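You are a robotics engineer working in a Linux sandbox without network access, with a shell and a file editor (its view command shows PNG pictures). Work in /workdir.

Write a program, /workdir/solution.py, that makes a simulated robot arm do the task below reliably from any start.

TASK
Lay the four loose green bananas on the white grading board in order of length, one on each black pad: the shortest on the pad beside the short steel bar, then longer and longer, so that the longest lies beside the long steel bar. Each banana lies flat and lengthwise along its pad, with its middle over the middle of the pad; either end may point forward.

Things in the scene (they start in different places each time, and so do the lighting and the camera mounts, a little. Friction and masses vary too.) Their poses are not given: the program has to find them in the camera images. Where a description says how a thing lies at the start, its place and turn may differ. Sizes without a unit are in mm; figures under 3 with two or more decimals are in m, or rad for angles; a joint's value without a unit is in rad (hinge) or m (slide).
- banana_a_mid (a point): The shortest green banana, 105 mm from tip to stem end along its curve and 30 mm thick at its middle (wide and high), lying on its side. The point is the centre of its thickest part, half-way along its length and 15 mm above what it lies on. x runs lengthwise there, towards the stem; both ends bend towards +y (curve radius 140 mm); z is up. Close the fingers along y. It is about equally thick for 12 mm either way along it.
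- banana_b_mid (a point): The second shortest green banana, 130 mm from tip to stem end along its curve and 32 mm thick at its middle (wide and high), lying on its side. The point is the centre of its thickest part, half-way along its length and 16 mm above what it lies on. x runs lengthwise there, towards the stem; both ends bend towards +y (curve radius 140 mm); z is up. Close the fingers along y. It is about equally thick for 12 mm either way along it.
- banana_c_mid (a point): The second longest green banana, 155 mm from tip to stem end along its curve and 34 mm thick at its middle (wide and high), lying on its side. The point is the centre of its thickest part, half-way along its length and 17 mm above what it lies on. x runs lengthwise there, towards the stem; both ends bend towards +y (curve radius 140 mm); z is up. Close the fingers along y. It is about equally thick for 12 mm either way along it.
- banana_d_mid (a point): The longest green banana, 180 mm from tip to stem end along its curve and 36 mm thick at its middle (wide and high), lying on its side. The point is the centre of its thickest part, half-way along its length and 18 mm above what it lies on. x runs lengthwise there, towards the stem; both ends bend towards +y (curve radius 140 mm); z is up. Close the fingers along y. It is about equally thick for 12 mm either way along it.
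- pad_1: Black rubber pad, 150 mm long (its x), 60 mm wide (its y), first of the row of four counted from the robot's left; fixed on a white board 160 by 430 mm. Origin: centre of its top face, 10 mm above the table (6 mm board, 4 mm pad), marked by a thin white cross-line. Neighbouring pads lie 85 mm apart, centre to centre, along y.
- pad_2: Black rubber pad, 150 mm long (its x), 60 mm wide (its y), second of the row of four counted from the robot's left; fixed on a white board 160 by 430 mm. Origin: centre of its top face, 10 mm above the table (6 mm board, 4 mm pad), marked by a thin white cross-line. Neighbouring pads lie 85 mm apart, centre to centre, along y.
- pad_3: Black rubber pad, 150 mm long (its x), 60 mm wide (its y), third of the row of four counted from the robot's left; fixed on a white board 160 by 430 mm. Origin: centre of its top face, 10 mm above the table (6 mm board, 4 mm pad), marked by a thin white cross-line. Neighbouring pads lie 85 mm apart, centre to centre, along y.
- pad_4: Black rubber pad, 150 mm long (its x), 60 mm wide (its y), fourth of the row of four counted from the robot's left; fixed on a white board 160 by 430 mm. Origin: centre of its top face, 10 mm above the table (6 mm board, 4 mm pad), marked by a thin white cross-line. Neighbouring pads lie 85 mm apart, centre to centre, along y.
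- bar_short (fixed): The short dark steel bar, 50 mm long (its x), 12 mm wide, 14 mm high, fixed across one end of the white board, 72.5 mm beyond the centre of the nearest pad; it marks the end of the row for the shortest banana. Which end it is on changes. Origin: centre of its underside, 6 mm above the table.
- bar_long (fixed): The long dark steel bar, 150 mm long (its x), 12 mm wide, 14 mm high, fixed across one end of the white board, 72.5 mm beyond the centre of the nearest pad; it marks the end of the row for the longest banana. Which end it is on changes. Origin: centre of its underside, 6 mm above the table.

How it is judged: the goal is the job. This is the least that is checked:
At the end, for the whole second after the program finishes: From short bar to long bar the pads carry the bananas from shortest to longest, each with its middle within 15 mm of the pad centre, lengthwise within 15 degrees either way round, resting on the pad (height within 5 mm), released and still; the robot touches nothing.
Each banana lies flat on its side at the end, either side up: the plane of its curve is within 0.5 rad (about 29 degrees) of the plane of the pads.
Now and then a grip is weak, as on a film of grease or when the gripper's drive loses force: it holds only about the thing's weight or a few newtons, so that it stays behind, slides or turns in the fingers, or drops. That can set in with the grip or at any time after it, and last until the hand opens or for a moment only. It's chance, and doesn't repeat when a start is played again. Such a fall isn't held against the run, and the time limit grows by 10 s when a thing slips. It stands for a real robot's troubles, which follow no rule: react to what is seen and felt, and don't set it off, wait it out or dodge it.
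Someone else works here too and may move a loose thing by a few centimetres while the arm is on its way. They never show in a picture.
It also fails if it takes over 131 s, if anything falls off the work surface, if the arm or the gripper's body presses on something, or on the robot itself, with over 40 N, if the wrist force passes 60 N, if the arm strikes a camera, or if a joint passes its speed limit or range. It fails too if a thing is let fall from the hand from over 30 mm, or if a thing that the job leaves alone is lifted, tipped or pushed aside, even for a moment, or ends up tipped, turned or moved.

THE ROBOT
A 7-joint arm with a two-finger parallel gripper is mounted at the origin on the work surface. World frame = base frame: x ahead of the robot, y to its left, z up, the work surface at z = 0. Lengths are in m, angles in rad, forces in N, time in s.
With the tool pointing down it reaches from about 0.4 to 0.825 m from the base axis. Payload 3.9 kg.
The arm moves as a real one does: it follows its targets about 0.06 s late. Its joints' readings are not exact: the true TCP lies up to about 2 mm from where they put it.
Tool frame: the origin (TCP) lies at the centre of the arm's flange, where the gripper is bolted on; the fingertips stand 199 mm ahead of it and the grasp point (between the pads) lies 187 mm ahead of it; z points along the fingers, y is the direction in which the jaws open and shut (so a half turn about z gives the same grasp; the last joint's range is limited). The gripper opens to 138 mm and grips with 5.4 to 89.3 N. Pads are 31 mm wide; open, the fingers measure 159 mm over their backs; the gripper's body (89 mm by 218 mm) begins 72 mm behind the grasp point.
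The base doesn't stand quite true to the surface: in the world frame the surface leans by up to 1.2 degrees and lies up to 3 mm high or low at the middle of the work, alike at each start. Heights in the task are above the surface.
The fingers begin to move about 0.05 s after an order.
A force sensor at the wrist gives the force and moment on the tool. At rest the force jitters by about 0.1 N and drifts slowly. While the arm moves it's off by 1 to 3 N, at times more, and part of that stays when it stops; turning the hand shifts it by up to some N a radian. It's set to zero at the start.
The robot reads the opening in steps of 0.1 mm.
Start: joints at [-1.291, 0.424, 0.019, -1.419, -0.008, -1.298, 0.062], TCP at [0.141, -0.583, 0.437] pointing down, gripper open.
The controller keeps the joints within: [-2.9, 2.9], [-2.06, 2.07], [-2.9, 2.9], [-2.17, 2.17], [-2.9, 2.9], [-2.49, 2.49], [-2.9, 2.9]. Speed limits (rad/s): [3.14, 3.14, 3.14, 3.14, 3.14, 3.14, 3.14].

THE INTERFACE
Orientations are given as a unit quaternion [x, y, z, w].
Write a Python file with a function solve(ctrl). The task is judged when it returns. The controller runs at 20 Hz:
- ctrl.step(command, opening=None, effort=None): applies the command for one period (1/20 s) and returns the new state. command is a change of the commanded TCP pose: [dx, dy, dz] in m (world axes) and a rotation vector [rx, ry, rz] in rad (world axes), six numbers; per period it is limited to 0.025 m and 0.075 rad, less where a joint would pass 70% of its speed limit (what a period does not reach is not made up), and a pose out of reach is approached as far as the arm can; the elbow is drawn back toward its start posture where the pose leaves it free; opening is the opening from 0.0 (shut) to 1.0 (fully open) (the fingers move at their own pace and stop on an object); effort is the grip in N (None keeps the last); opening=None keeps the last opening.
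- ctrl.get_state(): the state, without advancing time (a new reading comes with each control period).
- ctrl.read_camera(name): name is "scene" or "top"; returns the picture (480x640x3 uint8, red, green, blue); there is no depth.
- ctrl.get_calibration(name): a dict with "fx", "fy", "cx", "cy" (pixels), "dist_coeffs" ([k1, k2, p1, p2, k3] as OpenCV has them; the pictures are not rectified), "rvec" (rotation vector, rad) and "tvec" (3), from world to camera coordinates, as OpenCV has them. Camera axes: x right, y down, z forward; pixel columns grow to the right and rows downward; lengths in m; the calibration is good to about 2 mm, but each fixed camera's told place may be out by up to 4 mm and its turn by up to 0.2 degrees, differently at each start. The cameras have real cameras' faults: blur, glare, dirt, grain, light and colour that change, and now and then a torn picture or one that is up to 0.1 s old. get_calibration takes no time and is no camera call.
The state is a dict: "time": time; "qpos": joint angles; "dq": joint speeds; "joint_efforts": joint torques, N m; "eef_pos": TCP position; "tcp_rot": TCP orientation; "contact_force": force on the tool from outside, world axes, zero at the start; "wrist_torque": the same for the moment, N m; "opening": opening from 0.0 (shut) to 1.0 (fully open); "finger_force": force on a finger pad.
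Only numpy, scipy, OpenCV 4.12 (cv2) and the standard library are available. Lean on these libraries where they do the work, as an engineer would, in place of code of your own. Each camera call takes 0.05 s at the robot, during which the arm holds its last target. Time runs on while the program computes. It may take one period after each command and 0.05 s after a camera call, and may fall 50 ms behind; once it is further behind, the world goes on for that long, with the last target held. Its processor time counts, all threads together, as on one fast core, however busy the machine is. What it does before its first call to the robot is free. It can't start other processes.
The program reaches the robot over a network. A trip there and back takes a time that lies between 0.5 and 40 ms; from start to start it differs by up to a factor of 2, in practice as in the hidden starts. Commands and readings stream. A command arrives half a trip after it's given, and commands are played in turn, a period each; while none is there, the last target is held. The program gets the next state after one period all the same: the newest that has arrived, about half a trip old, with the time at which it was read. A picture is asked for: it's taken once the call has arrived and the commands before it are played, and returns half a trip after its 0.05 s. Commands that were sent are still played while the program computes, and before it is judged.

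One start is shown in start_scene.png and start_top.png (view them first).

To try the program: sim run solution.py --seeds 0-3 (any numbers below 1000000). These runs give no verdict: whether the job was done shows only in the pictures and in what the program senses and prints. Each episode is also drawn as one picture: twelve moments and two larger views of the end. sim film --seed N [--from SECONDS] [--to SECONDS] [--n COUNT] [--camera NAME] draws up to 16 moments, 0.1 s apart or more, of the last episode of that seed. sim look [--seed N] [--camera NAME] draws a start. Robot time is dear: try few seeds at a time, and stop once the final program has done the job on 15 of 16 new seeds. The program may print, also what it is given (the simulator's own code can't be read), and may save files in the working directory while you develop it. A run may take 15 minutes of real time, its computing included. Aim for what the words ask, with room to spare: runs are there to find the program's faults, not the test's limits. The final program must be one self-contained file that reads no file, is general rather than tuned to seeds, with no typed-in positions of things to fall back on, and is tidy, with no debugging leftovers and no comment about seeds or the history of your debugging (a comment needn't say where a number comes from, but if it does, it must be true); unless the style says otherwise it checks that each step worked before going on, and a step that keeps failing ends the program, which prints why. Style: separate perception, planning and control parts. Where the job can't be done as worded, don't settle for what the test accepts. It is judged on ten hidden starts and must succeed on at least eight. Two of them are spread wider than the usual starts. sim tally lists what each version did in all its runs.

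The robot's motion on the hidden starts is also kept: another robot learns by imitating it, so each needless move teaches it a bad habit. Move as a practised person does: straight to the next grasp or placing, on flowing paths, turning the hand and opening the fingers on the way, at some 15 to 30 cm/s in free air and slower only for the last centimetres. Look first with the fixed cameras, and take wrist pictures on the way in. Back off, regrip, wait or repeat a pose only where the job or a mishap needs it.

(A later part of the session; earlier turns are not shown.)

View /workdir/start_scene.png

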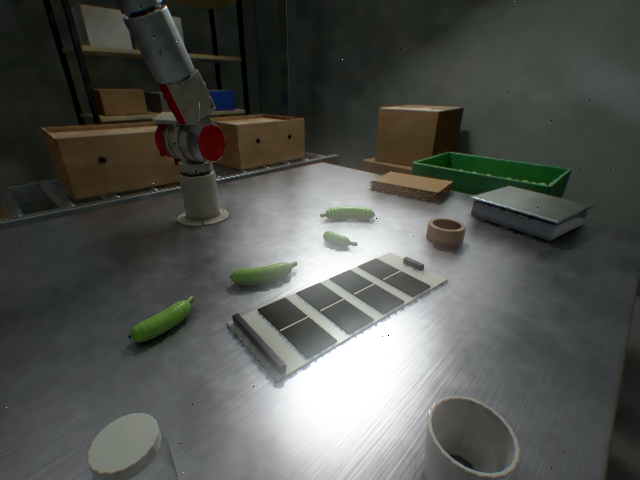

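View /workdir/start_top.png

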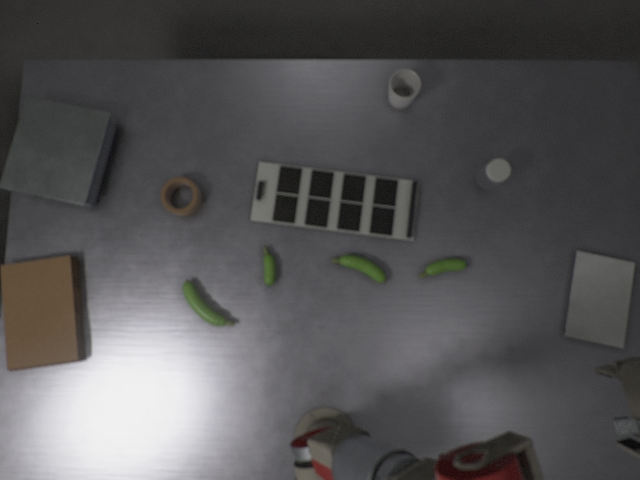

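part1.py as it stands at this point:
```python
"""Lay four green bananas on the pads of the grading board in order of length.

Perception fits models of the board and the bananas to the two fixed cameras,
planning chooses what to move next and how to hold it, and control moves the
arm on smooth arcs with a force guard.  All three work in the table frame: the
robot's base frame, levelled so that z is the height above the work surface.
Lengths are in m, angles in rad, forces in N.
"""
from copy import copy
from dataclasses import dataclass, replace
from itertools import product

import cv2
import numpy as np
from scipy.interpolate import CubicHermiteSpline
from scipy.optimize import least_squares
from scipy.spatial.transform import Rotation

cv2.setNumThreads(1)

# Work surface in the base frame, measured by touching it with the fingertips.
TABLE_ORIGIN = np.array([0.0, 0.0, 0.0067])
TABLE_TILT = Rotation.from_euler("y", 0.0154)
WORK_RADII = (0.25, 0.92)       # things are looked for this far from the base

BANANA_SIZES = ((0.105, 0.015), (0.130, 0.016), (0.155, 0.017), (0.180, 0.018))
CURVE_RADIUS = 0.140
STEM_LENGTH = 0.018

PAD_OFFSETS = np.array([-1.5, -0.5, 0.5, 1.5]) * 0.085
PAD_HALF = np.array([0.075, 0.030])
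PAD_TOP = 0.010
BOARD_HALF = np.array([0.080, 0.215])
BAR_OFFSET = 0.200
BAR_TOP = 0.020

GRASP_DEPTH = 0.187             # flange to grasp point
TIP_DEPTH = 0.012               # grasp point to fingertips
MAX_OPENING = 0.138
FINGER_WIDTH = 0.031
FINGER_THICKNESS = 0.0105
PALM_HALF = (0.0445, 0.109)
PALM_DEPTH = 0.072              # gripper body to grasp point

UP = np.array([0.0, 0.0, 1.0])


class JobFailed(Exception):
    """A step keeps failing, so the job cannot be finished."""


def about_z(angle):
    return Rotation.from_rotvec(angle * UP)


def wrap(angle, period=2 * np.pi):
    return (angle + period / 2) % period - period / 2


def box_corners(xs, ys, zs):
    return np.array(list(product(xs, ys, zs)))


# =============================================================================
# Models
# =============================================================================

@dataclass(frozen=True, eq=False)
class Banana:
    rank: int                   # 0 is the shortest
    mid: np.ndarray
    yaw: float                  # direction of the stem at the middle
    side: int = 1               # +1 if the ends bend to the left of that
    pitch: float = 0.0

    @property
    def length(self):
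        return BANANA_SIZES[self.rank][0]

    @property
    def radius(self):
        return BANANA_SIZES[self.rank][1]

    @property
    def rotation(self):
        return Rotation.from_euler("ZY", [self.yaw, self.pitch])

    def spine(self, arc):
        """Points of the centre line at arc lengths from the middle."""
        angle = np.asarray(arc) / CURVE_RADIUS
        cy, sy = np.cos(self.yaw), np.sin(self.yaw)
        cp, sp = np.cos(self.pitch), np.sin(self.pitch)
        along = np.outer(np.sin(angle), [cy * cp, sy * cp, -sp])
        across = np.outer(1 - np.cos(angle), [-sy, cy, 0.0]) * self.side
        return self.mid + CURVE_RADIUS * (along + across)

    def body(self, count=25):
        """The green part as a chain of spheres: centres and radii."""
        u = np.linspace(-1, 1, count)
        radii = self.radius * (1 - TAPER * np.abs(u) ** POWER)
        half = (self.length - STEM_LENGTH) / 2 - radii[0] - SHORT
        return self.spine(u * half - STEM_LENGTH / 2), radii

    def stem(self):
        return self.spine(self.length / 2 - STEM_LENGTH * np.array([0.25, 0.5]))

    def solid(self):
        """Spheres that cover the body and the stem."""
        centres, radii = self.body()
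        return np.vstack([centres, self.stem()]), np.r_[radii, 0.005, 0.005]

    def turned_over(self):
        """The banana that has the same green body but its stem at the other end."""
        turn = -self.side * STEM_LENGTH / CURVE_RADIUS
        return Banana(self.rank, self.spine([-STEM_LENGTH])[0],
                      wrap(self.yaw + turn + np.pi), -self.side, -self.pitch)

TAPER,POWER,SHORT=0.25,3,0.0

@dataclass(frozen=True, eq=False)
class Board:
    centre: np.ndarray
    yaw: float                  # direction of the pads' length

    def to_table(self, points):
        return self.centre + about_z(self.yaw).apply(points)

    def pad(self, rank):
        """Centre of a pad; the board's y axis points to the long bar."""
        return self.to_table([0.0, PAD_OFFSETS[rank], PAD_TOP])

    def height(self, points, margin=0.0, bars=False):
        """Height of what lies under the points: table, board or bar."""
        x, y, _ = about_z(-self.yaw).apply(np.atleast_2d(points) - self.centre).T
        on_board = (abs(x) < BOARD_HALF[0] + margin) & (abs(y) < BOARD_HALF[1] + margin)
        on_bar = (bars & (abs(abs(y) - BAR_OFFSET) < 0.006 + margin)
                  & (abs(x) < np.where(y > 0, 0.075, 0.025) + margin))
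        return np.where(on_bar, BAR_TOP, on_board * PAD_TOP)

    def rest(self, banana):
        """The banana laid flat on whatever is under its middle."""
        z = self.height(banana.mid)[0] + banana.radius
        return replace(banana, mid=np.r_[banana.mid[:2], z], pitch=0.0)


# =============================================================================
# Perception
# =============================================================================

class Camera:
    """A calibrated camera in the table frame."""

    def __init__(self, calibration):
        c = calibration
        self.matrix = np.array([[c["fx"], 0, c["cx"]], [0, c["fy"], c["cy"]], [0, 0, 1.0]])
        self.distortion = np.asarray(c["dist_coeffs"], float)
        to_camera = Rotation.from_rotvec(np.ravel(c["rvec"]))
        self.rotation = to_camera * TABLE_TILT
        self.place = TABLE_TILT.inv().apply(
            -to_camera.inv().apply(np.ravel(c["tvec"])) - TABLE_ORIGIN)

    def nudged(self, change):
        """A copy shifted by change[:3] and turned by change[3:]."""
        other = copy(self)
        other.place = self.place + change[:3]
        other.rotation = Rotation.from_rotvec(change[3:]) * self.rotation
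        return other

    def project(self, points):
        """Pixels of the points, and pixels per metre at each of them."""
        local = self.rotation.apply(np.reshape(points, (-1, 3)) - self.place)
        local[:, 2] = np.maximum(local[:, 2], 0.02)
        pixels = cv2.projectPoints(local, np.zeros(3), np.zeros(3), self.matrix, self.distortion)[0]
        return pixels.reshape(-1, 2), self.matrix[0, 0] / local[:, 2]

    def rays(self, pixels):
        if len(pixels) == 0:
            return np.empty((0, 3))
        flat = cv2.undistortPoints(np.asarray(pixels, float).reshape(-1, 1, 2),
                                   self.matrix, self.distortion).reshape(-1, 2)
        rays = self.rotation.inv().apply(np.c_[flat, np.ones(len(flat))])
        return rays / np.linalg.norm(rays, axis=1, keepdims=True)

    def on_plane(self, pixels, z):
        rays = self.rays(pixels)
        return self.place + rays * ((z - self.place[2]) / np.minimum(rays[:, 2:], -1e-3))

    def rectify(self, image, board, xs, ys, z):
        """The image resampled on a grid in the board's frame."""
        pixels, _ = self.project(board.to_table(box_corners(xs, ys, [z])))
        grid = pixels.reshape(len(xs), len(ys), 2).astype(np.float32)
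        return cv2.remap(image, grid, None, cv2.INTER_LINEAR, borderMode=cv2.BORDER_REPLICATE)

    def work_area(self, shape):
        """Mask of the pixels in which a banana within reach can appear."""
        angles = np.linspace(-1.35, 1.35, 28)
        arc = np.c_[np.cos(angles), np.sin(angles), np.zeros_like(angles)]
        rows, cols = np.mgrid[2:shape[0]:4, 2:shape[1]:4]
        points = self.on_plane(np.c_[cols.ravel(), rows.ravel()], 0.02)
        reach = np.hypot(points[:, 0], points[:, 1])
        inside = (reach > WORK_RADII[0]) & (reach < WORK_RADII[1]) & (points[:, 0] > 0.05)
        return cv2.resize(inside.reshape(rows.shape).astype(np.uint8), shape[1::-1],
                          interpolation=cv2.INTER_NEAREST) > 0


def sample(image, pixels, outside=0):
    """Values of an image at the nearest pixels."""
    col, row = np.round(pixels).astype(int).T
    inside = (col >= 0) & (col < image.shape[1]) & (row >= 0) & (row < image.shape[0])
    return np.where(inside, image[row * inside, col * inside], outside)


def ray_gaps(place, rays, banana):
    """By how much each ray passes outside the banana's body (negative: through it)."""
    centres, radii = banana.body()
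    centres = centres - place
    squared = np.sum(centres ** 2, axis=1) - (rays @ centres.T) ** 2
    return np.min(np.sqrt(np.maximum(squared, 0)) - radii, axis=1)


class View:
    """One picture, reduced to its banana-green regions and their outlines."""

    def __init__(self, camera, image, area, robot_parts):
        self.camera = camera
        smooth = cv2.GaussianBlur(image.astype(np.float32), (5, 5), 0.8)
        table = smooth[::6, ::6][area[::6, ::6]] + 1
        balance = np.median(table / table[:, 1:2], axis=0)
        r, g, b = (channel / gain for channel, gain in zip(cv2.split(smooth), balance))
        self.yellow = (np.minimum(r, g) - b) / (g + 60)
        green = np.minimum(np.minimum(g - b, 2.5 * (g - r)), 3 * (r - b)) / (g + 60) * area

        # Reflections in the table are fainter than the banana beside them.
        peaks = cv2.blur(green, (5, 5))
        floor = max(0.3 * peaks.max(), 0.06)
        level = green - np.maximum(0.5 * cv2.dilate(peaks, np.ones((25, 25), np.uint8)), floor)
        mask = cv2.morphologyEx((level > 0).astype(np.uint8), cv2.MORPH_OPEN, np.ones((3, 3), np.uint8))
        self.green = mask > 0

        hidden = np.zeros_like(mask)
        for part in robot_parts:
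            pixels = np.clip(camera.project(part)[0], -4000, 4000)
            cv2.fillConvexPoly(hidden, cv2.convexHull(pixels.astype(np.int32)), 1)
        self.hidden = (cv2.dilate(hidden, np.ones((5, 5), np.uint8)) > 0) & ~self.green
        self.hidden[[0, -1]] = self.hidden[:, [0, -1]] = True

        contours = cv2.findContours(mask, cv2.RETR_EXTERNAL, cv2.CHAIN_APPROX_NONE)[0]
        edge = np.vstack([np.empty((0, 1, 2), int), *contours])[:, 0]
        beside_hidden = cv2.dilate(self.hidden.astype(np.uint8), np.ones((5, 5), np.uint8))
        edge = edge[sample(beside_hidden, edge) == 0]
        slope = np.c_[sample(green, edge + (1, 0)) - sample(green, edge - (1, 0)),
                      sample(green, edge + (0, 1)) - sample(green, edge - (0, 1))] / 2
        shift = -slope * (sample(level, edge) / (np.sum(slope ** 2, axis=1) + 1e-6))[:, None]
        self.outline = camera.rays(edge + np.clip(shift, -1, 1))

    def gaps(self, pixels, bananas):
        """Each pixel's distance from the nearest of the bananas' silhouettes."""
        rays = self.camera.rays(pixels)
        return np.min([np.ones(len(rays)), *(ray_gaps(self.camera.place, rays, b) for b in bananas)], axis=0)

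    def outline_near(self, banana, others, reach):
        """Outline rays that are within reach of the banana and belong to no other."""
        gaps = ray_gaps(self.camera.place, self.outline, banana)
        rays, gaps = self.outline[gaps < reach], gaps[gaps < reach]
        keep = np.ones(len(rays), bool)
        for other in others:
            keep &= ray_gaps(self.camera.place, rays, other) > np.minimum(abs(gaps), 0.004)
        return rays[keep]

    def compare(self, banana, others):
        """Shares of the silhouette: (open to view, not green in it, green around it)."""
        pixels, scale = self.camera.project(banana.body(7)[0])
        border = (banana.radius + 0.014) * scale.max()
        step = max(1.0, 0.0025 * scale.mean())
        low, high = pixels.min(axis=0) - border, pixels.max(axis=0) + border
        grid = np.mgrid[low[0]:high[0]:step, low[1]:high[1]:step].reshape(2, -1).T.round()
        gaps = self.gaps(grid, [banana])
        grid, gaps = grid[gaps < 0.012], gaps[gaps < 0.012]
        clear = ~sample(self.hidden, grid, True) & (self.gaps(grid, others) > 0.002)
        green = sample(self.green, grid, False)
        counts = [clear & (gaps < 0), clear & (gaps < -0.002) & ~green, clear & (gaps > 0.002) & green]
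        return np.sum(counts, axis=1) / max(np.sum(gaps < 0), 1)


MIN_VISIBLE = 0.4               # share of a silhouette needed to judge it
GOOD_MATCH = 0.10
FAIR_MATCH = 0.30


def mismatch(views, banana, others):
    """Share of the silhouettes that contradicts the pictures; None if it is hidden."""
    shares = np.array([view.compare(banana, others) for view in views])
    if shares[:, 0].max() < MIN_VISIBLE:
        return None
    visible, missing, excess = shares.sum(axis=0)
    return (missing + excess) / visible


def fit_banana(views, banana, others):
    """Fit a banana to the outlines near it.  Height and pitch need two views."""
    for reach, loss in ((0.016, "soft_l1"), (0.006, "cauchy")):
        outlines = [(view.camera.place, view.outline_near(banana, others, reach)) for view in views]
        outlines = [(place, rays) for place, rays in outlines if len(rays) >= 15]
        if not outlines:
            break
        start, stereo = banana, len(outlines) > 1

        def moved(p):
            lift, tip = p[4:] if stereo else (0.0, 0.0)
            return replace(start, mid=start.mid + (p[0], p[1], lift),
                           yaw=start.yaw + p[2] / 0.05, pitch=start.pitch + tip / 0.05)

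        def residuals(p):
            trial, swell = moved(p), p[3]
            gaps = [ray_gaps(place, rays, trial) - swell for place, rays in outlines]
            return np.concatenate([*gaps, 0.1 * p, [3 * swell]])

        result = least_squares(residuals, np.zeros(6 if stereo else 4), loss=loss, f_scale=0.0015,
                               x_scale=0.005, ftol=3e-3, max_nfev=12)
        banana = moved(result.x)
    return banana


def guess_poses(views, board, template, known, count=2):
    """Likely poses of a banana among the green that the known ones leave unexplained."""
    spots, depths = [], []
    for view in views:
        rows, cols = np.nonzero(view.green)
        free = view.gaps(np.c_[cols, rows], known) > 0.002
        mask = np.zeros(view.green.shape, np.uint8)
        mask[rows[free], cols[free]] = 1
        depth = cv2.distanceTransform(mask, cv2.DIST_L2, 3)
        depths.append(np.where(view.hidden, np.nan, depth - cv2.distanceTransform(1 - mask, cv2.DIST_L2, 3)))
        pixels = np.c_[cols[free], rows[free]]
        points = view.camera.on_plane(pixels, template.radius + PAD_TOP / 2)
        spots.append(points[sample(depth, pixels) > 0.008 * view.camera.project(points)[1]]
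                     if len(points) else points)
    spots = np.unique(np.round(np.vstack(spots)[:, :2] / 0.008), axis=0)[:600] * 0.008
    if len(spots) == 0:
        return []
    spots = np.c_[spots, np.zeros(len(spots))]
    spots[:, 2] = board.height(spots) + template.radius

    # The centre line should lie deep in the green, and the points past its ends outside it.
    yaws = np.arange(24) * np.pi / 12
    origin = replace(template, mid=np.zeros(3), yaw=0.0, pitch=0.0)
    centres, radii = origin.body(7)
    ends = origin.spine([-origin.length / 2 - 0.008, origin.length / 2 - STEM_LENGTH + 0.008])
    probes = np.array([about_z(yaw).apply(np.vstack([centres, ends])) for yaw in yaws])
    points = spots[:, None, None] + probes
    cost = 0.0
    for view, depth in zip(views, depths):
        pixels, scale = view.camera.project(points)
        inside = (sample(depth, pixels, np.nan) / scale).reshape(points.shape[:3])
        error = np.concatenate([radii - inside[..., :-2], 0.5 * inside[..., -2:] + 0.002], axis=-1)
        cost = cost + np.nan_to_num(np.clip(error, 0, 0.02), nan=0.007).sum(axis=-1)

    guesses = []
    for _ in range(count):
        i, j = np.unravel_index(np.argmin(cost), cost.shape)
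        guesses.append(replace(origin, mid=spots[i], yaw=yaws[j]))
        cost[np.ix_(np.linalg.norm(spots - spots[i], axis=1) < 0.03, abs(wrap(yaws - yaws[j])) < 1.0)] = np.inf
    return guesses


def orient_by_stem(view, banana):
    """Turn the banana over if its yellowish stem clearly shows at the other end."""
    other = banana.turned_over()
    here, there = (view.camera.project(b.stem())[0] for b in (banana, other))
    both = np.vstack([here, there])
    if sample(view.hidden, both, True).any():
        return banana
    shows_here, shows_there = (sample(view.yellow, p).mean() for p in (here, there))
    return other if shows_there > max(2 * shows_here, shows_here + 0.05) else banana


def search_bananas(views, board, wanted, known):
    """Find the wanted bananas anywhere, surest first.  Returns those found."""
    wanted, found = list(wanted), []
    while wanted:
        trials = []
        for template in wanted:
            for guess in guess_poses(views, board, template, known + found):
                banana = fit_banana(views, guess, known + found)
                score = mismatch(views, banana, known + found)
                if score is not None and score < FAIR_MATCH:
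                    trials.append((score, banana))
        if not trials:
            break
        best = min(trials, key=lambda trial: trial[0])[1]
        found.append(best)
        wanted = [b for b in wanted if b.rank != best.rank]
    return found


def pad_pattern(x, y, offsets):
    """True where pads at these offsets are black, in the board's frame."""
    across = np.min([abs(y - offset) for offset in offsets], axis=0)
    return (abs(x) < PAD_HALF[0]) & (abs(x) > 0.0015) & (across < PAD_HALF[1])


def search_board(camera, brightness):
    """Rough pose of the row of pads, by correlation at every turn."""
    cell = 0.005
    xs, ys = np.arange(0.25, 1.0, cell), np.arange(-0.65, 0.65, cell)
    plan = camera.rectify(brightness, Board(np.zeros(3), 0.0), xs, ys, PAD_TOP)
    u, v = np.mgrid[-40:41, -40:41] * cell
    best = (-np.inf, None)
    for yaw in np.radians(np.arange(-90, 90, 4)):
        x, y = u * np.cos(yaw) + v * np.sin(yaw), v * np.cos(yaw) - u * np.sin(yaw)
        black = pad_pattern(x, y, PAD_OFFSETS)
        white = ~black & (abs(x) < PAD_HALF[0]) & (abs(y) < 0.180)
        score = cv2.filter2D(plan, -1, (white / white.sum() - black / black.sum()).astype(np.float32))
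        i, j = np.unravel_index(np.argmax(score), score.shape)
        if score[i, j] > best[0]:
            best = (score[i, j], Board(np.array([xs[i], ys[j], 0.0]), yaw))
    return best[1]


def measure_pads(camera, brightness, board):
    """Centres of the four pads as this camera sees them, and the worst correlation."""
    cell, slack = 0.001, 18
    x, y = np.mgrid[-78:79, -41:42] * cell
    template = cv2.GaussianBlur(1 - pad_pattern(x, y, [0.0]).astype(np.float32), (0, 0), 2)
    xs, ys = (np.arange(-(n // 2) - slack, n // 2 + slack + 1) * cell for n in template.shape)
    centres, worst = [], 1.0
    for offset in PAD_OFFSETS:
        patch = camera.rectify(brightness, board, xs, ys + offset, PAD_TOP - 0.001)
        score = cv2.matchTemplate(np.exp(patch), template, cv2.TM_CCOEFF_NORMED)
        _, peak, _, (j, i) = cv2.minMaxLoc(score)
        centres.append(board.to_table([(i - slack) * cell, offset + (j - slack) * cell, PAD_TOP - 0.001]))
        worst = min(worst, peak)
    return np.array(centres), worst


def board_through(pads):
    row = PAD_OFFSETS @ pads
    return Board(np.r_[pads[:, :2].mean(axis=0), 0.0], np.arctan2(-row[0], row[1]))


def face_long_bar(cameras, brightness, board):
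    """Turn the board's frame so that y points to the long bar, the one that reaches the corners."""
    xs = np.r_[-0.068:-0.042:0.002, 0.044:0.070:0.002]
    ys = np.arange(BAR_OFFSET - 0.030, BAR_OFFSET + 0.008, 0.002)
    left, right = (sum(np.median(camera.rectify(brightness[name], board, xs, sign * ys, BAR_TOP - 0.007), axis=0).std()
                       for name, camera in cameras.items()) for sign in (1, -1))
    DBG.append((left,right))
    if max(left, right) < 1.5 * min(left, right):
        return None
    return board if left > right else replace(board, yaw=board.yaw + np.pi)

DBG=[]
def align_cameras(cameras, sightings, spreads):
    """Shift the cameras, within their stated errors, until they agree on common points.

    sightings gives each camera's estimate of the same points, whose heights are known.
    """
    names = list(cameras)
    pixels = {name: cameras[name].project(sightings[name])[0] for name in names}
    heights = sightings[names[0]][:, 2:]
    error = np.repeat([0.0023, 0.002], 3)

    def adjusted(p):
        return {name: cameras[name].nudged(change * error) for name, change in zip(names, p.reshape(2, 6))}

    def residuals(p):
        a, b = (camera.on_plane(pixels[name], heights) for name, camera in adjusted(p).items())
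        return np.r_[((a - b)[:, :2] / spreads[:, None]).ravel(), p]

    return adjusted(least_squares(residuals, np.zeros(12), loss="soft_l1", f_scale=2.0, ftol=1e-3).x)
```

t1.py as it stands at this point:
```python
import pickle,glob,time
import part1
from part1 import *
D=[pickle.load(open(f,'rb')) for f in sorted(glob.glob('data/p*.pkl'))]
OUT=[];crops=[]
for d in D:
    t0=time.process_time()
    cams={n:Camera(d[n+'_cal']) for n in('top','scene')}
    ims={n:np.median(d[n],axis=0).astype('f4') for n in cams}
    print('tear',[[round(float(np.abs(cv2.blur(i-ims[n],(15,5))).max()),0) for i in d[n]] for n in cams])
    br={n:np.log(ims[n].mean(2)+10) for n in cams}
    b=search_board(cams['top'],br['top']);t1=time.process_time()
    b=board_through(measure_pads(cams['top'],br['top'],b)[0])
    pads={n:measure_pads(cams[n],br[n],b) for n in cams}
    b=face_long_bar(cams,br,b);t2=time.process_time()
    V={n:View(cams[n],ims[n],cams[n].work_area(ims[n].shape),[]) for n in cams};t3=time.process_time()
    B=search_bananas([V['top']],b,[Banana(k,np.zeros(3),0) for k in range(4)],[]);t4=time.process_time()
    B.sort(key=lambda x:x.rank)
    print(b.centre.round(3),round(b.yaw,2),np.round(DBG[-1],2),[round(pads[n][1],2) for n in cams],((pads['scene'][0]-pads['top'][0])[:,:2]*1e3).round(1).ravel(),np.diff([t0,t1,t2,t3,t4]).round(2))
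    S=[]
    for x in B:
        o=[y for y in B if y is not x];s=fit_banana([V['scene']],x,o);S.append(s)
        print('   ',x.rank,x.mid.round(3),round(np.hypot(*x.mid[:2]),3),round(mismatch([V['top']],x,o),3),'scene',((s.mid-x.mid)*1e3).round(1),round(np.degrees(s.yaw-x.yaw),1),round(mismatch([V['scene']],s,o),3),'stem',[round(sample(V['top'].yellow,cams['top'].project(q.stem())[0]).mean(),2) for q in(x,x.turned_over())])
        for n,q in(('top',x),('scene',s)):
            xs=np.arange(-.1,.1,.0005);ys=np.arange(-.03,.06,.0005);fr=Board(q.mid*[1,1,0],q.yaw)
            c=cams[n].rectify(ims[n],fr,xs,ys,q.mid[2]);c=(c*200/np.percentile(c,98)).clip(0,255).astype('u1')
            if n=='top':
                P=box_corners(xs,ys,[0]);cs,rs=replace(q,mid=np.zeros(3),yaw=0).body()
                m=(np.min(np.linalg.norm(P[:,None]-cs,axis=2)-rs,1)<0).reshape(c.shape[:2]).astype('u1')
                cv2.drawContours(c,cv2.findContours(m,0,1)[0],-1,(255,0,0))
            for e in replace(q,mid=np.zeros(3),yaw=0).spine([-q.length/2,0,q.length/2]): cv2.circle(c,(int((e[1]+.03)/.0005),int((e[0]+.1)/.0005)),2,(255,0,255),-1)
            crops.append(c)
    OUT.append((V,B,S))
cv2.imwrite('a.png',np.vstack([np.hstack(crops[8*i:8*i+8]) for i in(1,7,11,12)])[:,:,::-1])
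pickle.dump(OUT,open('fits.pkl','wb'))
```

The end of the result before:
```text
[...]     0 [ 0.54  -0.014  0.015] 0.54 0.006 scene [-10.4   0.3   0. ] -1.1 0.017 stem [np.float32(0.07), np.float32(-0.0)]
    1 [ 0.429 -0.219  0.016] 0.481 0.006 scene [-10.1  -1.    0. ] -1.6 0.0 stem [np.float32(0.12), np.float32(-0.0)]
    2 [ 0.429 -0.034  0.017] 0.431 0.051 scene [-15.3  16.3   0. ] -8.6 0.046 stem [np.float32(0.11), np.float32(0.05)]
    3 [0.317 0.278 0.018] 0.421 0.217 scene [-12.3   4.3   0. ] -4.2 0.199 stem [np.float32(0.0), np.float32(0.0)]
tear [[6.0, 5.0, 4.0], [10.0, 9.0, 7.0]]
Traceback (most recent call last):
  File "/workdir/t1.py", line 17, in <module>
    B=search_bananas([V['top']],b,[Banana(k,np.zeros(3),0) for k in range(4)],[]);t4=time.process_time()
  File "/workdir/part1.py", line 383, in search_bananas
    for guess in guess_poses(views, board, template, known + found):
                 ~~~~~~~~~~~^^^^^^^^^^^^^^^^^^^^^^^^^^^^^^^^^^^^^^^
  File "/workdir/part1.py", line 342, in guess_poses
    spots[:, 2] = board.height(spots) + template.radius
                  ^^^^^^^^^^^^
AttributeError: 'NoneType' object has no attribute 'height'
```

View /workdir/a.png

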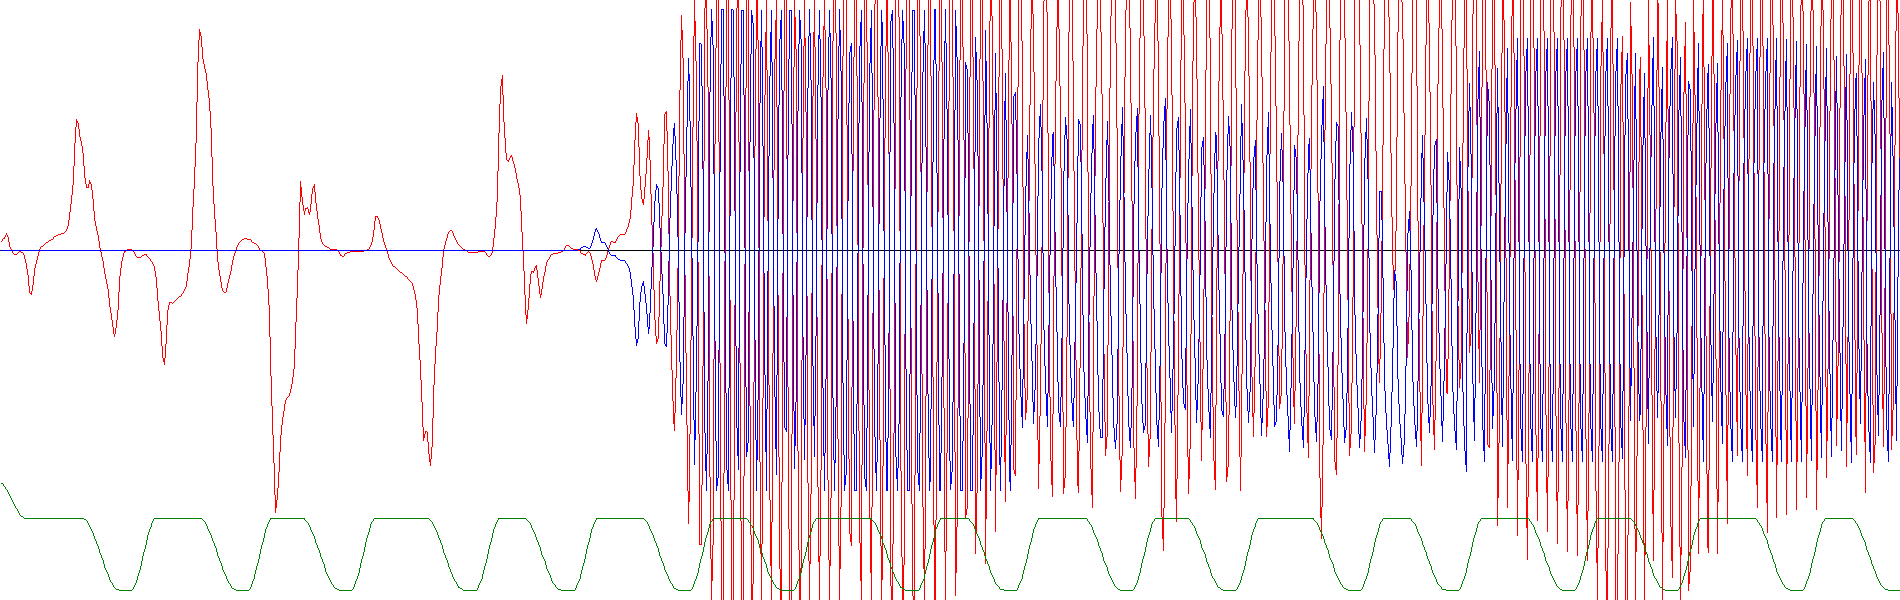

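```bash
cd /workdir; python3 - <<'E'
s=open('part1.py').read()
def rep(a,b):
    global s
    assert a in s,a
    s=s.replace(a,b)
rep("from itertools import product\n","")
rep("return np.array(list(product(xs, ys, zs)))","return np.stack(np.meshgrid(xs, ys, zs, indexing=\"ij\"), axis=-1).reshape(-1, 3)")
s=s.replace("box_corners","lattice")
rep('''        local = self.rotation.apply(np.reshape(points, (-1, 3)) - self.place)
        local[:, 2] = np.maximum(local[:, 2], 0.02)
        pixels = cv2.projectPoints(local, np.zeros(3), np.zeros(3), self.matrix, self.distortion)[0]
        return pixels.reshape(-1, 2), self.matrix[0, 0] / local[:, 2]
''','''        local = self.rotation.apply(np.reshape(points, (-1, 3)) - self.place)
        local[:, 2] = np.maximum(local[:, 2], 0.02)
        pixels = cv2.projectPoints(local, np.zeros(3), np.zeros(3), self.matrix, self.distortion)[0]
        return pixels.reshape(-1, 2), self.matrix[0, 0] / local[:, 2]
''')
rep('''        pixels, _ = self.project(board.to_table(lattice(xs, ys, [z])))
        grid = pixels.reshape(len(xs), len(ys), 2).astype(np.float32)
        return cv2.remap(image, grid, None, cv2.INTER_LINEAR, borderMode=cv2.BORDER_REPLICATE)
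''','''        turn = (self.rotation * about_z(board.yaw)).as_matrix()
        corner = self.rotation.apply(board.to_table([xs[0], ys[0], z]) - self.place)
        to_camera = np.c_[turn[:, 1] * (ys[1] - ys[0]), turn[:, 0] * (xs[1] - xs[0]), corner]
        maps = cv2.initUndistortRectifyMap(self.matrix, self.distortion, np.linalg.inv(to_camera),
                                           np.eye(3), (len(ys), len(xs)), cv2.CV_32FC1)
        return cv2.remap(image, *maps, cv2.INTER_LINEAR, borderMode=cv2.BORDER_REPLICATE)
''')
rep("on a grid in","on an even grid in")
rep('''        angles = np.linspace(-1.35, 1.35, 28)
        arc = np.c_[np.cos(angles), np.sin(angles), np.zeros_like(angles)]
''','')
rep('''        # Reflections in the table are fainter than the banana beside them.
        peaks = cv2.blur(green, (5, 5))
        floor = max(0.3 * peaks.max(), 0.06)
        level = green - np.maximum(0.5 * cv2.dilate(peaks, np.ones((25, 25), np.uint8)), floor)
''','''        # Edges lie at half the nearby peak.  A slanting view needs stricter settings
        # to leave out the fainter reflections in the table.
        window, share = (9, 0.2) if camera.looks_down else (25, 0.3)
        peaks = cv2.blur(green, (5, 5))
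        nearby = cv2.dilate(peaks, np.ones((window, window), np.uint8))
        level = green - np.maximum(0.5 * nearby, max(share * peaks.max(), 0.05))
''')
rep('''- TABLE_ORIGIN)

    def nudged''','''- TABLE_ORIGIN)
        self.looks_down = self.rotation.apply(UP)[2] < -0.9

    def nudged''')
a=s.index("def search_bananas");b=s.index("def pad_pattern")
s=s[:a]+'''def search_bananas(views, board, wanted, known):
    """Find the wanted bananas anywhere in the pictures.  Returns those found.

    Each takes its best match in turn, longest first and, if that leaves a doubt,
    shortest first; the better outcome as a whole counts.
    """
    outcomes = []
    for longest_first in (True, False):
        found, scores = [], []
        for template in sorted(wanted, key=lambda b: b.rank, reverse=longest_first):
            score, best = FAIR_MATCH, None
            for guess in guess_poses(views, board, template, known + found):
                banana = fit_banana(views, guess, known + found)
                trial = mismatch(views, banana, known + found)
                if trial is not None and trial < score:
                    score, best = trial, banana
            scores.append(score)
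            found += [best] if best else []
        outcomes.append((sum(scores), found))
        if len(wanted) == 1 or max(scores) < GOOD_MATCH:
            break
    return min(outcomes, key=lambda outcome: outcome[0])[1]


'''+s[b:]
a=s.index("    xs = np.r_[-0.068");b=s.index("    DBG.append")
s=s[:a]+'''    xs = np.arange(-0.066, 0.067, 0.002)
    ys = np.arange(BAR_OFFSET - 0.028, BAR_OFFSET + 0.003, 0.002)

    def contrast(name, sign):
        strip = cameras[name].rectify(brightness[name], board, xs, sign * ys, BAR_TOP - 0.007)
        return np.median(strip[abs(xs) > 0.042], axis=0).std()

    left, right = (sum(contrast(name, sign) for name in cameras) for sign in (1, -1))
'''+s[b:]
rep("np.arange(-90, 90, 4)","np.arange(-90, 90, 5)")
open('part1.py','w').write(s)
s=open('t1.py').read()
rep("    b=face_long_bar(cams,br,b);","    cams=align_cameras(cams,{n:pads[n][0] for n in cams},np.full(4,.001));b=board_through(measure_pads(cams['top'],br['top'],b)[0]);b=face_long_bar(cams,br,b);")
rep("[round(sample(V['top'].yellow,cams['top'].project(q.stem())[0]).mean(),2)","[round(float(sample(V['top'].yellow,cams['top'].project(q.stem())[0]).mean()),2)")
rep("box_corners","lattice")
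open('t1.py','w').write(s)
E
rm a.png; OMP_NUM_THREADS=1 python3 t1.py
```

View /workdir/a.png

```text
tear [[2.0, 4.0, 3.0], [19.0, 34.0, 27.0]]
[ 0.662 -0.08   0.   ] -0.15 [0.61 0.01] [0.96, 0.88] [-6.5 -3.1 -7.5 -2.9 -6.5 -3.1 -6.4 -2.1] [0.19 0.04 0.03 0.18]
    0 [ 0.536 -0.016  0.015] 0.537 0.0 scene [-3.8  2.4  0. ] -1.4 0.02 stem [0.07, -0.0]
    1 [ 0.425 -0.221  0.016] 0.479 0.006 scene [-2.5  2.2  0. ] -1.9 0.006 stem [0.12, -0.0]
    2 [0.324 0.282 0.017] 0.43 0.015 scene [-8.   5.4  0. ] -1.9 0.035 stem [0.1, 0.0]
    3 [ 0.423 -0.029  0.018] 0.424 0.017 scene [-2.4  3.9  0. ] -0.8 0.044 stem [0.09, -0.01]
tear [[6.0, 5.0, 4.0], [10.0, 9.0, 7.0]]
[ 0.588 -0.063  0.   ] 0.14 [0.83 0.01] [0.96, 0.91] [  7.8 -13.1   7.8 -13.1   8.  -14.1   8.  -14.1] [0.23 0.06 0.03 0.17]
    0 [ 0.497 -0.384  0.015] 0.628 0.003 scene [-3.4  2.2  0. ] 0.1 0.019 stem [0.16, -0.0]
    1 [0.429 0.043 0.016] 0.432 0.013 scene [-3.4  4.5  0. ] -0.6 0.004 stem [0.14, -0.0]
    2 [ 0.433 -0.132  0.017] 0.452 0.018 scene [-2.8  6.6  0. ] 2.9 0.005 stem [0.14, -0.0]
    3 [0.386 0.199 0.018] 0.434 0.002 scene [-5.9  3.5  0. ] -1.9 0.0 stem [0.13, -0.0]
tear [[4.0, 9.0, 7.0], [4.0, 8.0, 5.0]]
[ 0.619 -0.002  0.   ] -0.12 [0.45 0.02] [0.98, 0.81] [-4.5 -3.5 -5.6 -4.4 -6.6 -4.2 -6.7 -5.2] [0.22 0.05 0.02 0.15]
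    0 [0.393 0.341 0.015] 0.52 0.022 scene [-0.2  5.4  0. ] -6.2 0.026 stem [0.14, 0.01]
    1 [ 0.558 -0.338  0.016] 0.652 0.0 scene [-0.7  4.   0. ] -0.8 0.034 stem [0.13, -0.0]
    2 [ 0.37  -0.225  0.017] 0.433 0.006 scene [0.5 3.1 0. ] -1.3 0.01 stem [0.15, -0.01]
    3 [0.461 0.07  0.018] 0.466 0.004 scene [0.7 1.9 0. ] 0.7 0.033 stem [0.15, -0.0]
tear [[6.0, 3.0, 3.0], [6.0, 9.0, 10.0]]
[ 0.657 -0.008  0.   ] 0.03 [0.43 0.02] [0.98, 0.75] [-1.  -1.  -0.9 -2.  -0.9 -3.  -0.9 -5. ] [0.23 0.06 0.02 0.11]
    0 [ 0.522 -0.153  0.015] 0.544 0.003 scene [0.5 2.1 0. ] 0.9 0.0 stem [0.11, -0.0]
    1 [0.533 0.385 0.016] 0.658 0.007 scene [-3.3  7.2  0. ] -0.3 0.138 stem [0.05, 0.02]
    2 [0.459 0.189 0.017] 0.496 0.01 scene [-1.8  1.6  0. ] -1.7 0.012 stem [0.12, 0.0]
    3 [ 0.429 -0.244  0.018] 0.494 0.012 scene [-1.5  3.8  0. ] 1.5 0.01 stem [0.12, -0.0]
tear [[7.0, 14.0, 10.0], [14.0, 25.0, 14.0]]
[ 0.675 -0.073  0.   ] -0.13 [0.5  0.01] [0.98, 0.9] [ 2.  -0.3  1.  -0.1  0.   0.   0.   0. ] [0.22 0.05 0.02 0.16]
    0 [ 0.329 -0.417  0.015] 0.531 0.033 scene [-1.8  0.2  0. ] -2.2 0.008 stem [0.11, -0.0]
    1 [0.401 0.373 0.016] 0.548 0.037 scene [-5.5  1.5  0. ] -2.8 0.003 stem [0.03, 0.01]
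    2 [ 0.501 -0.049  0.017] 0.503 0.013 scene [-2.6  2.1  0. ] -0.4 0.007 stem [0.13, -0.0]
    3 [0.417 0.108 0.018] 0.431 0.011 scene [-6.9  3.6  0. ] -1.8 0.004 stem [0.08, 0.0]
tear [[2.0, 5.0, 3.0], [6.0, 11.0, 9.0]]
[ 0.68  -0.025  0.   ] 3.07 [0.05 1.07] [0.98, 0.93] [ 3.8 -3.3  2.7 -4.2  2.7 -5.2  2.7 -5.2] [0.27 0.05 0.03 0.16]
    0 [0.509 0.054 0.015] 0.511 0.021 scene [-3.5 -0.5  0. ] 2.3 0.036 stem [0.15, -0.01]
    1 [ 0.485 -0.1    0.016] 0.496 0.015 scene [-3.   1.7  0. ] -0.5 0.003 stem [0.16, -0.0]
    2 [0.401 0.413 0.017] 0.575 0.021 scene [-3.8  4.2  0. ] -0.5 0.005 stem [0.15, 0.0]
    3 [ 0.496 -0.385  0.018] 0.628 0.016 scene [-1.  0.  0.] 0.1 0.024 stem [0.13, 0.0]
tear [[8.0, 12.0, 10.0], [3.0, 3.0, 3.0]]
[0.655 0.068 0.   ] 3.11 [0.04 0.86] [0.98, 0.85] [ 3.  -1.1  4.  -1.1  5.  -1.2  3.9 -2.1] [0.23 0.06 0.03 0.17]
    0 [ 0.522 -0.199  0.015] 0.559 0.003 scene [-1.8  2.1  0. ] 0.5 0.053 stem [0.13, 0.0]
    1 [0.358 0.392 0.016] 0.531 0.006 scene [ 1.5 -2.4  0. ] -2.4 0.2 stem [0.06, 0.0]
    2 [ 0.496 -0.052  0.017] 0.499 0.0 scene [-1.8  0.4  0. ] 1.1 0.124 stem [0.11, -0.01]
    3 [0.472 0.155 0.018] 0.497 0.005 scene [ 2.7 -1.4  0. ] -2.2 0.185 stem [0.1, -0.0]
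tear [[4.0, 2.0, 2.0], [5.0, 10.0, 1.0]]
[ 0.622 -0.05   0.   ] -0.08 [0.69 0.01] [0.98, 0.91] [ 0.9 -1.1  0.8 -2.1  1.8 -2.2  2.8 -3.2] [0.16 0.04 0.02 0.1 ]
    0 [ 0.473 -0.006  0.015] 0.473 0.009 scene [-1.3  3.6  0. ] -1.6 0.006 stem [0.12, -0.0]
    1 [0.404 0.412 0.016] 0.577 0.03 scene [-3.7 10.3  0. ] -0.6 0.07 stem [0.09, -0.01]
    2 [ 0.343 -0.336  0.017] 0.48 0.007 scene [-3.4  2.1  0. ] 0.4 0.04 stem [0.14, 0.0]
    3 [ 0.408 -0.179  0.018] 0.446 0.019 scene [-2.3  2.2  0. ] -1.3 0.001 stem [0.14, 0.0]
tear [[10.0, 18.0, 16.0], [1.0, 1.0, 11.0]]
[ 0.628 -0.03   0.   ] 3.23 [0.11 1.03] [0.98, 0.92] [ 6.3 -3.5  6.5 -5.5  7.6 -7.4  7.8 -9.4] [0.15 0.03 0.02 0.1 ]
    0 [0.462 0.137 0.015] 0.482 0.006 scene [-4.8  2.5  0. ] -3.0 0.004 stem [0.12, -0.0]
    1 [ 0.455 -0.255  0.016] 0.521 0.002 scene [-2.6  2.6  0. ] 0.8 0.039 stem [0.12, 0.0]
    2 [0.357 0.24  0.017] 0.431 0.026 scene [-9.1 -1.9  0. ] 4.0 0.05 stem [0.13, -0.0]
    3 [ 0.471 -0.13   0.018] 0.489 0.017 scene [-2.9  4.1  0. ] 1.4 0.04 stem [0.13, -0.01]
tear [[5.0, 6.0, 6.0], [1.0, 2.0, 2.0]]
[0.68  0.043 0.   ] 3.22 [0.04 1.  ] [0.98, 0.8] [-6.8 -2.6 -7.8 -2.6 -7.8 -2.6 -7.8 -2.6] [0.17 0.04 0.02 0.1 ]
    0 [0.499 0.026 0.015] 0.5 0.046 scene [0.3 2.4 0. ] -1.0 0.013 stem [0.12, -0.02]
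    1 [ 0.461 -0.244  0.016] 0.522 0.0 scene [0.9 2.8 0. ] -1.6 0.013 stem [0.11, -0.01]
    2 [0.505 0.321 0.017] 0.599 0.019 scene [-3.8  8.2  0. ] 0.0 0.0 stem [0.11, -0.01]
    3 [ 0.459 -0.085  0.018] 0.467 0.012 scene [-2.9  3.7  0. ] -0.4 0.035 stem [0.11, -0.0]
tear [[31.0, 48.0, 33.0], [2.0, 1.0, 8.0]]
[ 0.647 -0.026  0.   ] 3.0 [0.01 1.  ] [0.97, 0.93] [ 3.4 -4.5  3.3 -5.5  4.1 -6.6  3.8 -8.6] [0.16 0.04 0.02 0.1 ]
    0 [0.452 0.34  0.015] 0.565 0.021 scene [-2.9  4.3  0. ] 2.6 0.004 stem [0.06, -0.0]
    1 [ 0.418 -0.333  0.016] 0.534 0.0 scene [-0.6 -0.2  0. ] -0.7 0.018 stem [0.12, -0.0]
    2 [0.42  0.197 0.017] 0.464 0.06 scene [-9.   5.9  0. ] -2.2 0.0 stem [0.05, -0.0]
    3 [ 0.454 -0.171  0.018] 0.485 0.004 scene [-2.   1.6  0. ] 0.9 0.002 stem [0.1, -0.0]
tear [[2.0, 7.0, 3.0], [3.0, 1.0, 11.0]]
[ 0.671 -0.109  0.   ] -0.11 [0.66 0.01] [0.98, 0.92] [ 3.2  1.7  2.1  0.8  1.  -0.1  1.1  0.9] [0.16 0.04 0.02 0.1 ]
    0 [ 0.491 -0.185  0.015] 0.524 0.015 scene [-1.   1.5  0. ] -2.2 0.012 stem [0.14, -0.01]
    1 [0.524 0.165 0.016] 0.55 0.002 scene [-3.5 -2.4  0. ] 0.9 0.067 stem [0.15, -0.0]
    2 [0.483 0.232 0.017] 0.535 0.008 scene [-0.5 -3.5  0. ] -6.3 0.059 stem [0.1, 0.0]
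    3 [ 0.501 -0.01   0.018] 0.501 0.007 scene [-0.9  2.3  0. ] 0.5 0.022 stem [0.11, -0.0]
tear [[5.0, 1.0, 3.0], [6.0, 3.0, 8.0]]
[0.66 0.03 0.  ] -0.1 [0.81 0.01] [0.98, 0.93] [  4.2  -8.5   5.2  -8.6   5.  -10.5   4.8 -12.5] [0.22 0.06 0.02 0.11]
    0 [ 0.514 -0.212  0.015] 0.556 0.024 scene [-0.9  2.   0. ] -0.5 0.023 stem [0.13, -0.0]
    1 [0.399 0.41  0.016] 0.572 0.012 scene [-1.2  2.3  0. ] 0.2 0.02 stem [0.14, -0.0]
    2 [0.496 0.175 0.017] 0.526 0.01 scene [-3.2  4.   0. ] 2.6 0.005 stem [0.13, -0.0]
    3 [ 0.453 -0.088  0.018] 0.461 0.008 scene [-1.   1.5  0. ] 0.8 0.009 stem [0.13, -0.0]
tear [[3.0, 3.0, 4.0], [1.0, 1.0, 1.0]]
[0.612 0.082 0.   ] -0.07 [0.9  0.02] [0.98, 0.92] [-3.3 -4.8 -3.3 -4.8 -3.4 -5.8 -3.6 -7.8] [0.17 0.03 0.02 0.09]
    0 [0.458 0.028 0.015] 0.459 0.006 scene [-1.4  3.3  0. ] 0.6 0.0 stem [0.11, 0.0]
    1 [0.423 0.199 0.016] 0.468 0.013 scene [-2.3  1.1  0. ] 1.6 0.029 stem [0.11, -0.0]
    2 [ 0.416 -0.36   0.017] 0.55 0.01 scene [-2.3  4.2  0. ] -0.5 0.021 stem [0.1, 0.0]
    3 [ 0.401 -0.142  0.018] 0.425 0.008 scene [0.3 3.8 0. ] -1.3 0.019 stem [0.13, -0.0]
```

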